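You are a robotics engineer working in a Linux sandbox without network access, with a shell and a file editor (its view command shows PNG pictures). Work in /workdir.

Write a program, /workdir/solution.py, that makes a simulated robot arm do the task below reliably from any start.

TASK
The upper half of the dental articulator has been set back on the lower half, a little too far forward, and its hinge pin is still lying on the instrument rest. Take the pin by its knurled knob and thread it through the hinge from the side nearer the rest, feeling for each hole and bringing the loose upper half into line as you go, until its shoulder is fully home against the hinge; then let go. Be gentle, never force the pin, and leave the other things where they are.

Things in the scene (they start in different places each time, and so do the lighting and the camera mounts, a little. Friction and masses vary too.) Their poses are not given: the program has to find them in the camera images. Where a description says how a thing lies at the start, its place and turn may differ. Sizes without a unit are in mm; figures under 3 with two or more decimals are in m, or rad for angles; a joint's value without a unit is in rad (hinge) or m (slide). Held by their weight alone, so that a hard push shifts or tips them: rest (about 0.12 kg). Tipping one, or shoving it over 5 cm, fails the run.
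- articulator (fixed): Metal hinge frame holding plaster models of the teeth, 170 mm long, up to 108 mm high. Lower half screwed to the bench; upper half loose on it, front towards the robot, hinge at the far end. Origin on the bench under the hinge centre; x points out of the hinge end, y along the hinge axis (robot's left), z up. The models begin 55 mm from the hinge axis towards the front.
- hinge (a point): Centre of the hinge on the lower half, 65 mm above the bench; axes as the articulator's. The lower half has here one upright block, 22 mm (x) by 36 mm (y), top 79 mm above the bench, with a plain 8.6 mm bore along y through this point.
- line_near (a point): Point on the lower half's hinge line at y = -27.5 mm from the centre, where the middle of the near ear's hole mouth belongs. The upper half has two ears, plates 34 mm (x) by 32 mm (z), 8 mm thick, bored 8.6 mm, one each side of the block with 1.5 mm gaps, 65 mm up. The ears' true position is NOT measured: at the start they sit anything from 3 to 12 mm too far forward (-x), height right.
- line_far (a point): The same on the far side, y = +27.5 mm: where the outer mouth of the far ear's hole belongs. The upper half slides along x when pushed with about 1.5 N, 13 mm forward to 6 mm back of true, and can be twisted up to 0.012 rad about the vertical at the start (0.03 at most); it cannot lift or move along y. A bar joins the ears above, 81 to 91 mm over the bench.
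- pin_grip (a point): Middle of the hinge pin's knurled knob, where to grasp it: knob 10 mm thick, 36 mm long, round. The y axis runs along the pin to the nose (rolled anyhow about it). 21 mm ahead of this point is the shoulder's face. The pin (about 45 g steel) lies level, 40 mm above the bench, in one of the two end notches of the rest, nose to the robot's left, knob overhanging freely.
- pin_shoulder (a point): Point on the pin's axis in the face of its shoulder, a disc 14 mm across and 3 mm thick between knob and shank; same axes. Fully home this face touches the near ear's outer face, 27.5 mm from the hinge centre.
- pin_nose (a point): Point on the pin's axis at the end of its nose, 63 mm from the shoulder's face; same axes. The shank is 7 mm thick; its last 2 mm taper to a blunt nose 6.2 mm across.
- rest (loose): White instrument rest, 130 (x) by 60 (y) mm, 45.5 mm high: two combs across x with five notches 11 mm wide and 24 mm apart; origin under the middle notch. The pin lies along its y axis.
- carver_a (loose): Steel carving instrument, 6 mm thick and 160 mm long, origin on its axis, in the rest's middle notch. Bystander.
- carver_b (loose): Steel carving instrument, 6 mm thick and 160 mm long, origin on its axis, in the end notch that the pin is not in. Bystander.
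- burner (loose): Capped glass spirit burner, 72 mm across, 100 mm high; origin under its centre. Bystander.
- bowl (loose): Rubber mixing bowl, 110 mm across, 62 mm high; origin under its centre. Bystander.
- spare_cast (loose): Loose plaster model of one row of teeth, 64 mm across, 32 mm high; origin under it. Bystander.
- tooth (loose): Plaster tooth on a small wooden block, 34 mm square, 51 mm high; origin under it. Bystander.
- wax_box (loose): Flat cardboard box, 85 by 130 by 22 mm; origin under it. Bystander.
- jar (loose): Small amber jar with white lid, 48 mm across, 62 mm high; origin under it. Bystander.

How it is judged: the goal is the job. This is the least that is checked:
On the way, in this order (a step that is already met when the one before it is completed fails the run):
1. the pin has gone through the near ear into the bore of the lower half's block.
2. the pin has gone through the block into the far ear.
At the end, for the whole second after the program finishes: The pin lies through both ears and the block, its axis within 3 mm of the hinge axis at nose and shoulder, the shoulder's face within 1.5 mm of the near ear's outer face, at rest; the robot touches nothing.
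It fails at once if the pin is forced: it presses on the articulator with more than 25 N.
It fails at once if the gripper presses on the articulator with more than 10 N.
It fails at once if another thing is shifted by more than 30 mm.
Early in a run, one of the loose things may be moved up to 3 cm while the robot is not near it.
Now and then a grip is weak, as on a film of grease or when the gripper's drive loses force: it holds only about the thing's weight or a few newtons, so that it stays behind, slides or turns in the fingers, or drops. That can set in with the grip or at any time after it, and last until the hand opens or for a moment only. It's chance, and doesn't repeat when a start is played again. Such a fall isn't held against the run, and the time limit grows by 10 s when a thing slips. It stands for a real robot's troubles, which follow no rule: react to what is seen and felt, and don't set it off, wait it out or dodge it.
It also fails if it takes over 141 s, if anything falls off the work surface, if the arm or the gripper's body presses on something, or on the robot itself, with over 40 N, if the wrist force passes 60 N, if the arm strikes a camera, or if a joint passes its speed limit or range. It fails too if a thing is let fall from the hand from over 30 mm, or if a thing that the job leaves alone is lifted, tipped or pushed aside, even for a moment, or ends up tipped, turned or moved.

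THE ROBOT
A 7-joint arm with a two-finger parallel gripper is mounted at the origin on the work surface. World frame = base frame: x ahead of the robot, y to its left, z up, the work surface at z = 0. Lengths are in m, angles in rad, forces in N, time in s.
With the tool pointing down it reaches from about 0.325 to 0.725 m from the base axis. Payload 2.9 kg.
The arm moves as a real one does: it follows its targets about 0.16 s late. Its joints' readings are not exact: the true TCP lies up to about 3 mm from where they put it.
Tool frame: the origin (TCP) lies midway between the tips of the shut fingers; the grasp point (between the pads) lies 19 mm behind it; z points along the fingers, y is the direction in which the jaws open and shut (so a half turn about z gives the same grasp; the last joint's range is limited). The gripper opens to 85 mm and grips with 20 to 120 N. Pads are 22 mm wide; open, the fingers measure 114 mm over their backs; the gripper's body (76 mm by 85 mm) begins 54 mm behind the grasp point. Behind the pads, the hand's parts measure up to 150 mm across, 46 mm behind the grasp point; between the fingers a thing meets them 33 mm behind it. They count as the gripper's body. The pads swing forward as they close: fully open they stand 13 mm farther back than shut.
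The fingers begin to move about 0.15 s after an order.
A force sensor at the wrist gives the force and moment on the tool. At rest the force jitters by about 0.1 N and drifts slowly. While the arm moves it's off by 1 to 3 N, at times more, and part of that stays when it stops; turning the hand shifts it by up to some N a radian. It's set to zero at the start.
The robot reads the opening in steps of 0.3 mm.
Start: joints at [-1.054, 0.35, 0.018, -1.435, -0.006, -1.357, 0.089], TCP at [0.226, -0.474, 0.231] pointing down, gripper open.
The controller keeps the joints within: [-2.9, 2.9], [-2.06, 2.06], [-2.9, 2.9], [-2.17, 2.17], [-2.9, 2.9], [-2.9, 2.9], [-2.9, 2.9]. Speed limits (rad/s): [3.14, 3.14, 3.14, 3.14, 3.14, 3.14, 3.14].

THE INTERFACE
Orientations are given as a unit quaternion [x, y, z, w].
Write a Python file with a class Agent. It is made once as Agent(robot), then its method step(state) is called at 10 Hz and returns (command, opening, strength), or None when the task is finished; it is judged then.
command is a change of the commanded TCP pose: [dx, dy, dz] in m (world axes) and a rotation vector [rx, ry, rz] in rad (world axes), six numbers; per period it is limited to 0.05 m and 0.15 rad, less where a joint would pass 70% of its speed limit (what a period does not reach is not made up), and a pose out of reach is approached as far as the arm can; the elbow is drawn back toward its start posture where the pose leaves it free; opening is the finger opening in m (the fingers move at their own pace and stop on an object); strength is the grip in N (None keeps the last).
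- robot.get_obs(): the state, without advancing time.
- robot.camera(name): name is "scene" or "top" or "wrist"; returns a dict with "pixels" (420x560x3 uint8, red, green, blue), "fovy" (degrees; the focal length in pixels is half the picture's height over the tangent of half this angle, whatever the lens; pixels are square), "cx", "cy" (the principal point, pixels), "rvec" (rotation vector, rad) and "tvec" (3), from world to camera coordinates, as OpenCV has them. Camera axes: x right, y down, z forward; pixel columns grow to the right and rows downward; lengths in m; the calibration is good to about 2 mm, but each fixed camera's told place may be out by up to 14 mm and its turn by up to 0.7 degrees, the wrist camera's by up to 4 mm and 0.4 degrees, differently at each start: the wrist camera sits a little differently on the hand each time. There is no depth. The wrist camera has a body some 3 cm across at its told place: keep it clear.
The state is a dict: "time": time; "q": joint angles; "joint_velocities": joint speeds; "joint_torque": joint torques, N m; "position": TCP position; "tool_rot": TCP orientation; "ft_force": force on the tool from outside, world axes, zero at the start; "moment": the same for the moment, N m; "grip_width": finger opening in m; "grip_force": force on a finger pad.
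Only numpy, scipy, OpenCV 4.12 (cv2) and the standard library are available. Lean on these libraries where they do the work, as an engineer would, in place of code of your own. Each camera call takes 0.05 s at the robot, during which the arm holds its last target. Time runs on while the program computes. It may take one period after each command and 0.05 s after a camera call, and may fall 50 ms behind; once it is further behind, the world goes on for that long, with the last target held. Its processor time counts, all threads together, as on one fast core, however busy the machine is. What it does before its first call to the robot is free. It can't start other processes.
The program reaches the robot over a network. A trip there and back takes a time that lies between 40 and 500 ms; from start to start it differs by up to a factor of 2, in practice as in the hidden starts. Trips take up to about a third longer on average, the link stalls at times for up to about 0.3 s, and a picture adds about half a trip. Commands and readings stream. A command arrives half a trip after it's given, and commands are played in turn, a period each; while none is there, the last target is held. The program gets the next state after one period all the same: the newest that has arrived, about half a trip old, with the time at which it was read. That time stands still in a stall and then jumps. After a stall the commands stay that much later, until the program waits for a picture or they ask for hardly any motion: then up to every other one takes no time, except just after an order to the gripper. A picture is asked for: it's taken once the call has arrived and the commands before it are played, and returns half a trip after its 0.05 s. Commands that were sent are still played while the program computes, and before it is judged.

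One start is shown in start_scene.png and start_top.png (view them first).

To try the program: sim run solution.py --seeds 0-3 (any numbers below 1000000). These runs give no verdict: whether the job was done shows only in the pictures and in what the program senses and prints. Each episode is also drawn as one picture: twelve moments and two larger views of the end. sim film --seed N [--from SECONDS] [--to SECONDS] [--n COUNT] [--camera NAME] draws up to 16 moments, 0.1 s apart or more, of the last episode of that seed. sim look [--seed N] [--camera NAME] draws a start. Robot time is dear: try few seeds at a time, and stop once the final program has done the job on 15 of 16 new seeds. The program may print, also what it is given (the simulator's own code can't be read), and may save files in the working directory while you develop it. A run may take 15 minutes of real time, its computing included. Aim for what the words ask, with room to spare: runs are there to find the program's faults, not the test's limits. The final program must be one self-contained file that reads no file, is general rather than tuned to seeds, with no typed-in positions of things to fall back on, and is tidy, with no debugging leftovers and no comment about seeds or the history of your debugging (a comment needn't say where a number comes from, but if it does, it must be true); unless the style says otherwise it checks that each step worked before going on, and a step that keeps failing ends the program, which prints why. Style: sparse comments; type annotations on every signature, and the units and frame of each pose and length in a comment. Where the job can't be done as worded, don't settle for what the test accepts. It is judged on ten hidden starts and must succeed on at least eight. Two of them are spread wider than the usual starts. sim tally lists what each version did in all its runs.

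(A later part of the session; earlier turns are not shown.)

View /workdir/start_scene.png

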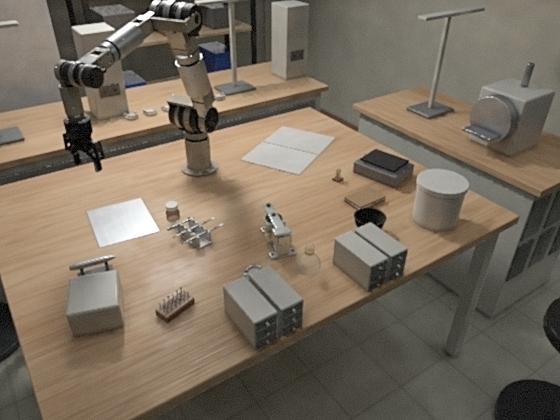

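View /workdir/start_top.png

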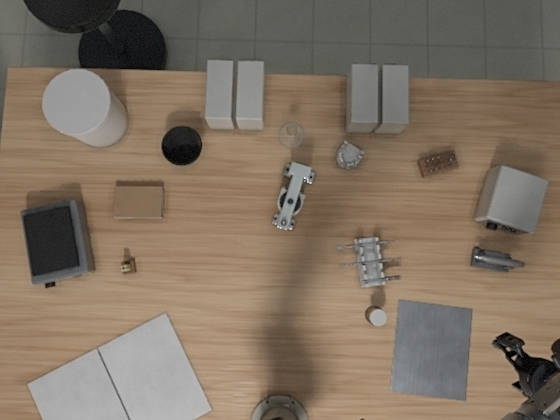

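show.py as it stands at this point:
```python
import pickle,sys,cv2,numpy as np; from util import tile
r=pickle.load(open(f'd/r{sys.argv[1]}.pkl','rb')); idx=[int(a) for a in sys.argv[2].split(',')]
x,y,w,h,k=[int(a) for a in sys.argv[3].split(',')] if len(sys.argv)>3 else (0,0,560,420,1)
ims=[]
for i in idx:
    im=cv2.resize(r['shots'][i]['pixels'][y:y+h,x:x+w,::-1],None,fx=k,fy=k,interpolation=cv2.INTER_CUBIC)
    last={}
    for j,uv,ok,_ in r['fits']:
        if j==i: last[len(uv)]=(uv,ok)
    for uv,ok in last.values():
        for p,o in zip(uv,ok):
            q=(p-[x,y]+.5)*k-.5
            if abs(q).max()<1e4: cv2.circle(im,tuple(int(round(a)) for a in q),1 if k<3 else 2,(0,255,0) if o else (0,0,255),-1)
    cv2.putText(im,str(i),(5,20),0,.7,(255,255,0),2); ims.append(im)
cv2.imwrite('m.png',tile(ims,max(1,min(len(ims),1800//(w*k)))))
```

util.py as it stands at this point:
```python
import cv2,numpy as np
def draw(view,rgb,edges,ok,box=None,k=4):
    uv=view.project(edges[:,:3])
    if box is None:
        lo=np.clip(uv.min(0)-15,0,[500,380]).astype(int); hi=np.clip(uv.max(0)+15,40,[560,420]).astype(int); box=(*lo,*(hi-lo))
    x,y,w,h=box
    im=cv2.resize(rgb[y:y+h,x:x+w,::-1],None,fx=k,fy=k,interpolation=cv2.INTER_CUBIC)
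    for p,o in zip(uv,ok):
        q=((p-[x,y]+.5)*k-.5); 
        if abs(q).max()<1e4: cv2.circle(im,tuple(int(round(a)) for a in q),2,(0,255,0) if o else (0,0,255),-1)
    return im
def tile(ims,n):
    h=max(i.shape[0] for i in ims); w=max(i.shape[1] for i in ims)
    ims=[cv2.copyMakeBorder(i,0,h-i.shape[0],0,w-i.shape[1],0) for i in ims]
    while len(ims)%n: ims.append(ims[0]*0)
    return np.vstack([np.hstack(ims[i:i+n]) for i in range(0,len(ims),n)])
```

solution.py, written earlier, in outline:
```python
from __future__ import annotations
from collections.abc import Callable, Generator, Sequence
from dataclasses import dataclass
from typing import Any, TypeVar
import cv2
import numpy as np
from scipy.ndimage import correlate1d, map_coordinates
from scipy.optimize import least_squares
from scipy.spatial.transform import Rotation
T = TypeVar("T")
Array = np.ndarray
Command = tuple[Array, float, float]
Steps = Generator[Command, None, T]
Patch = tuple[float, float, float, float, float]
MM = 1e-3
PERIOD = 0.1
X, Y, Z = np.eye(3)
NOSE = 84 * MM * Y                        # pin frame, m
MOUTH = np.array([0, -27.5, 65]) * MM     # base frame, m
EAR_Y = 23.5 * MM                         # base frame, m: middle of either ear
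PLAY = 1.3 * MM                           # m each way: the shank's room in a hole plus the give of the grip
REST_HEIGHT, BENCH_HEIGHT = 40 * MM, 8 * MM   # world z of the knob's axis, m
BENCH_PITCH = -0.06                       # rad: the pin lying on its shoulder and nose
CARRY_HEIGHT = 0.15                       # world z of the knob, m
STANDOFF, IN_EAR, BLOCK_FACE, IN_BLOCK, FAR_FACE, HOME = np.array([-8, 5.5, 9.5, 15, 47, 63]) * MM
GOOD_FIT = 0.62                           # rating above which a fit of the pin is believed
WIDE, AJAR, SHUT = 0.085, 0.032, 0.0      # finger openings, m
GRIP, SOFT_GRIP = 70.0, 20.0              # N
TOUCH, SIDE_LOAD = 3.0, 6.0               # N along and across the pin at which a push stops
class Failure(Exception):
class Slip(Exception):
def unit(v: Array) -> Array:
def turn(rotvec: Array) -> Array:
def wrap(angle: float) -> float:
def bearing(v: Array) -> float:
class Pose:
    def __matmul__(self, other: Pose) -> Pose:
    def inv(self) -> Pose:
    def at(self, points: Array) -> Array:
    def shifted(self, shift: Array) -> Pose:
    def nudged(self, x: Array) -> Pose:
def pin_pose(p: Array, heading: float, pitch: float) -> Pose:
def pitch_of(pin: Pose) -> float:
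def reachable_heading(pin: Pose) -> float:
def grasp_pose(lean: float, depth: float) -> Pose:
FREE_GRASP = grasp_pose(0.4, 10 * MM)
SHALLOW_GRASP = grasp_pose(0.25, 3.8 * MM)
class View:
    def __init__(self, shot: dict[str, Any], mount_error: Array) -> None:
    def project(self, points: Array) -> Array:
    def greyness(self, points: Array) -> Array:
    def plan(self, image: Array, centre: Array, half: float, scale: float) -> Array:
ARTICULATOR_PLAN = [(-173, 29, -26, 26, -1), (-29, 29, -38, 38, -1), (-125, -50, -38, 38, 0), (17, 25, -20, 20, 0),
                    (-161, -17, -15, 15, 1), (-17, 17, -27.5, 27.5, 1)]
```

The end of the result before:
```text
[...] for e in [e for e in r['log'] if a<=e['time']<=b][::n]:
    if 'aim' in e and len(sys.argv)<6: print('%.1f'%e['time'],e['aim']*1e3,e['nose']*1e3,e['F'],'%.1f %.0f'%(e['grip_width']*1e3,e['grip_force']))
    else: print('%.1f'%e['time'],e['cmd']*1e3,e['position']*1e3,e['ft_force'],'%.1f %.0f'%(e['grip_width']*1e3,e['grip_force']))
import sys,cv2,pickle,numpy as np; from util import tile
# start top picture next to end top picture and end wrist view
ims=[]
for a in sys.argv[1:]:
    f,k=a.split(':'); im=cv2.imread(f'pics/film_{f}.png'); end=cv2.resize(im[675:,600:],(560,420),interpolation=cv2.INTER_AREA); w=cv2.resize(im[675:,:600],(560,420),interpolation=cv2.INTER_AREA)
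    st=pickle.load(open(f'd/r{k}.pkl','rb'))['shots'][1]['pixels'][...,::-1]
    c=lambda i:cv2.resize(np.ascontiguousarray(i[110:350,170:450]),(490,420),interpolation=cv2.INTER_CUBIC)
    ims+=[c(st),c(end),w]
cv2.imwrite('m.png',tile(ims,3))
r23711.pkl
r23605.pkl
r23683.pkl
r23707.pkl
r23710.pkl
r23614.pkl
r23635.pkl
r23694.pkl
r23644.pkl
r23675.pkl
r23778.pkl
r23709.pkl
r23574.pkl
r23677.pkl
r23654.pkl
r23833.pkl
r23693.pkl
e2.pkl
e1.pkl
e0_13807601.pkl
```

```bash
cd /workdir && sed -n '738,748p;996,1100p' solution.py; cat inject.py; sim tally | tail -30
```

```bash
cd /workdir && python3 show.py 23683 12,13
```

View /workdir/m.png

```text
        return bool(self.measured and y > depth and abs(x) < 0.02 and abs(z) < 0.01)

    # Handling the pin

    def pick(self, pin: Pose) -> Steps[None]:
        """Grip the knob of pin (world) and check the hold."""
        arm = self.arm
        grasp = SHALLOW_GRASP if pin.p[2] < 0.025 or self.jar_in_way else FREE_GRASP

        def tool_for(pin: Pose) -> Pose:
            return pin_pose(pin.p, reachable_heading(pin), pitch_of(pin)) @ grasp
            raise Slip("the upper half does not follow the pin")

    def enter_block(self) -> Steps[None]:
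        height = self.aim()[2]
        yield from self.line_up(height)
        for dx, dz in np.array([(0, 0), (1.2, 0), (-1.2, 0), (0, 1), (0, -1), (2.4, 0), (-2.4, 0)]) * MM:
            aim = np.array([dx, IN_EAR, height + dz])
            yield from self.place_nose(aim, 0.006)
            yield from self.push(aim, IN_BLOCK + 2 * MM, 0.004)
            self.observe()
            if self.nose()[1] > BLOCK_FACE + 3 * MM:
                self.report("in the block")
                return
            self.report("the nose met the block's face")
        raise Failure("the block's bore cannot be found")

    def drive_home(self) -> Steps[float]:
        """Go through the far ear until the shoulder is felt; returns the depth (m) of the nose."""
        aim, last = self.aim(), 0.0
        if self.nose()[1] < FAR_FACE - 8 * MM:
            yield from self.push(aim, FAR_FACE - 4 * MM, 0.010)
        for dx, dz in np.array([(0, 0), (-1, 0), (1, 0), (-2, 0), (2, 0), (0, 1), (0, -1)]) * MM:
            trial = aim + [dx, 0, dz]
            if dx or dz:
                trial[1] = self.nose()[1] - 4 * MM
                yield from self.place_nose(trial, 0.006)
            if self.nose()[1] > HOME - 5 * MM or (yield from self.push(trial, HOME - 2 * MM, 0.005)):
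                yield from self.push(trial, HOME + 6 * MM, 0.002)
            self.check_grip(*self.arm.look())
            depth = float(self.nose()[1])
            self.report(f"stopped with the nose {depth / MM:.1f} mm in")
            if depth > HOME - 1.2 * MM or (depth > HOME - 3 * MM and abs(depth - last) < 0.4 * MM):
                return depth
            last = depth
        raise Failure("the pin will not go home")

class Agent(Agent):
    on=None; over=False; stage=''
    def report(s,t):
        super().report(t)
        if t.startswith(TRIG) and s.on is None: s.on=s.arm.state['time']+DELAY
    def step(s,st):
        o=super().step(st)
        if o is None or s.on is None or s.over or st['time']<s.on: return o
        if o[1]>0 or st['time']>s.on+DUR: s.over=True; print('   inject off',st['time'],st['grip_width'],st['grip_force']); return o
        return o[0],WIDTH,o[2]
versions 1-2: 2 runs
version 3, e2.py: 1 runs, on seeds 0; peak wrist force 8 N, highest fall 0 mm, largest shift of a thing to be left alone 0 mm
version 4, dev.py: 2 runs, on seeds 0-1; peak wrist force 18 N, highest fall 7 mm, largest shift of a thing to be left alone 0 mm
version 5, dev.py: 3 runs, on seeds 2-4; peak wrist force 8 N, highest fall 0 mm, largest shift of a thing to be left alone 0 mm
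version 6, dev.py: 4 runs, on seeds 5-8; peak wrist force 9 N, highest fall 0 mm, largest shift of a thing to be left alone 21 mm
version 7, dev.py: 3 runs, on seeds 5-7; peak wrist force 8 N, highest fall 0 mm, largest shift of a thing to be left alone 0 mm
version 8, dev_9.py: 1 runs, on seeds 9; peak wrist force 7 N, highest fall 112 mm, largest shift of a thing to be left alone 0 mm
version 9, dev_10.py: 1 runs, on seeds 10; peak wrist force 7 N, highest fall 0 mm, largest shift of a thing to be left alone 0 mm
version 10, dev.py: 1 runs, on seeds 11; peak wrist force 29 N, highest fall 1 mm, largest shift of a thing to be left alone 82 mm
version 11, dev.py: 4 runs, on seeds 11,17,20,27; peak wrist force 8 N, highest fall 0 mm, largest shift of a thing to be left alone 0 mm
version 12, dev_13.py: 1 runs, on seeds 13; peak wrist force 6 N, highest fall 0 mm, largest shift of a thing to be left alone 0 mm
version 13, dev_14.py: 1 runs, on seeds 14; peak wrist force 2 N, highest fall 0 mm, largest shift of a thing to be left alone 0 mm
version 14, dev_12.py: 1 runs, on seeds 12; peak wrist force 7 N, highest fall 0 mm, largest shift of a thing to be left alone 0 mm
The program as it stands hasn't run.
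```

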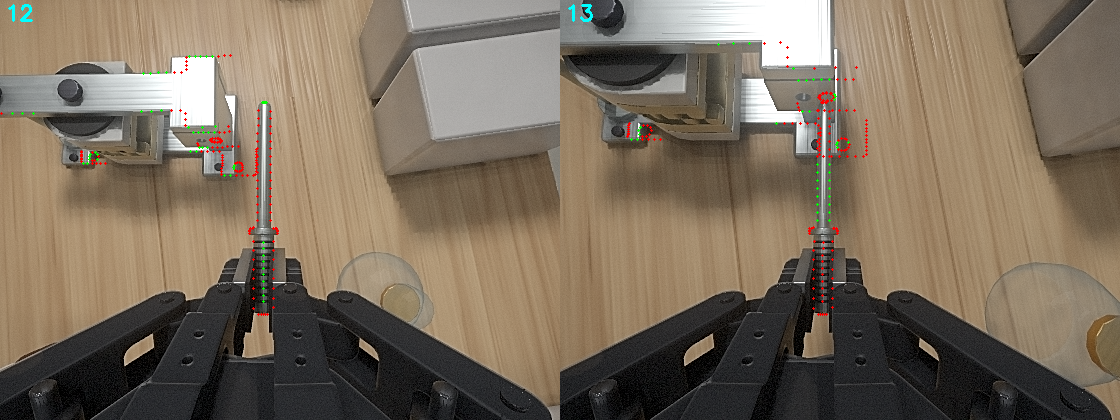

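```bash
cd /workdir && cat > t5.py <<'E'
import pickle,glob,time,sys,numpy as np
from solution import *
from util import draw,tile
N=len(UPPER_EDGES)+len(LOWER_EDGES); print(N)
ims=[]
for f in sorted(glob.glob('d/r*.pkl')):
    r=pickle.load(open(f,'rb'))
    idx=[j for j,uv,ok,x in r['fits'] if len(uv)==N]
    if not idx: continue
    a=Agent(None); a.top=View(r['shots'][1],np.zeros(6)); a.arm.state={'time':0}
    if r['shots'][1]['name']!='top': continue
    a.read_top_view(); base=a.articulator.base
    c=r['shots'][idx[0]]; view=View(c,c['me'])
    t=time.process_time()
    s,upper=search_plan(view, view.grey, ARTICULATOR_PLAN, base.at(np.array([-0.03, 0, 0.091])), 0.17,2 * MM, bearing(base.r[:, 0]) + np.arange(-0.2, 0.21, 0.02))
    t1=time.process_time()-t
    out=[]
    for dx in (-18,-12,-6,0,6,12):
        g=Articulator(Pose(upper.at(np.array([7.5+dx, 0, -91]) * MM), upper.r), -7.5 * MM, 0.0)
        art,n=fit_articulator(view,g,(0.005, 0.004, 0.004, 0.03, 0.004, 0.007), (12, 8, 5, 3, 2),None)
        out.append((n,art))
    print(f,'%.2f %.2f %.2f'%(s,t1,time.process_time()-t),' '.join('%d(%.1f,%.1f)'%(n,(upper.inv().at(k.base.p)[0])*1e3-7.5,k.slide*1e3) for n,k in out), np.round(base.inv().at(max(out,key=lambda h:h[0])[1].base.p)*1e3))
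E
python3 t5.py
```

```text
152
d/r23574.pkl 0.81 0.09 0.49 36(-8.9,-20.9) 50(-8.5,-9.4) 117(2.3,-10.7) 117(2.4,-10.7) 117(2.4,-10.7) 85(2.5,1.8) [16.  1. -1.]
   0.0 s  the jar is in the way: going in with the knob raised
d/r23605.pkl 0.52 0.13 0.70 73(-8.5,-20.9) 108(-8.5,-4.1) 108(-8.5,-4.2) 109(-8.4,-4.2) 35(11.6,-6.9) 35(11.6,-7.0) [ 9.  4. -1.]
d/r23614.pkl 0.73 0.14 0.68 50(-14.8,-9.9) 137(-1.4,-10.0) 137(-1.4,-10.0) 137(-1.4,-10.0) 137(-1.4,-10.0) 40(8.4,-3.4) [28.  2.  0.]
   0.0 s  the jar is in the way: going in with the knob raised
d/r23635.pkl 0.52 0.12 0.65 35(-16.3,-7.0) 97(-3.4,-10.6) 97(-3.4,-10.6) 97(-3.4,-10.6) 97(-3.4,-10.6) 28(17.0,-6.4) [28.  3. -0.]
d/r23644.pkl 0.59 0.13 0.54 34(-14.9,-8.8) 99(-5.5,-5.3) 99(-5.5,-5.3) 99(-5.5,-5.3) 99(-5.5,-5.3) 26(14.1,-5.4) [-2. -1. -1.]
d/r23675.pkl 0.85 0.13 0.73 43(-10.8,-10.6) 42(-10.8,-10.7) 121(0.5,-9.2) 121(0.5,-9.2) 121(0.5,-9.2) 86(0.5,0.9) [15.  8.  1.]
d/r23683.pkl 0.53 0.13 0.63 122(-18.8,-5.3) 123(-18.8,-5.3) 43(0.8,-12.9) 42(0.9,-12.9) 23(14.5,-8.8) 24(15.1,-11.7) [ -5. -12.   1.]
d/r23694.pkl 0.83 0.10 0.55 33(-20.5,-9.0) 88(-3.5,-14.0) 127(-3.6,-4.6) 127(-3.5,-4.6) 127(-3.5,-4.7) 48(15.5,-15.6) [11.  1.  0.]
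d/r23707.pkl 0.71 0.11 0.52 32(-20.5,-7.7) 135(-2.6,-4.5) 134(-2.6,-4.5) 133(-2.6,-4.6) 133(-2.5,-4.6) 76(18.1,-24.8) [ 5.  1. -0.]
d/r23709.pkl 0.85 0.14 0.75 53(-13.4,-8.3) 53(-13.4,-8.2) 136(1.9,-10.7) 136(1.9,-10.7) 135(1.9,-10.8) 102(2.0,-3.4) [19.  5.  0.]
d/r23710.pkl 0.77 0.14 0.61 29(-16.9,-12.9) 129(-1.4,-6.5) 129(-1.4,-6.5) 129(-1.4,-6.5) 129(-1.4,-6.5) 49(18.3,-14.5) [13.  1. -0.]
d/r23711.pkl 0.69 0.13 0.67 26(-23.2,-5.9) 93(-4.2,-10.8) 124(-4.3,-3.8) 124(-4.3,-3.8) 124(-4.3,-3.8) 33(18.4,-7.2) [  9. -16.   0.]
d/r23778.pkl 0.84 0.13 0.61 53(-9.8,-9.0) 53(-9.8,-9.0) 125(0.3,-10.4) 125(0.3,-10.4) 125(0.3,-10.4) 86(0.4,3.5) [12.  3. -1.]
```

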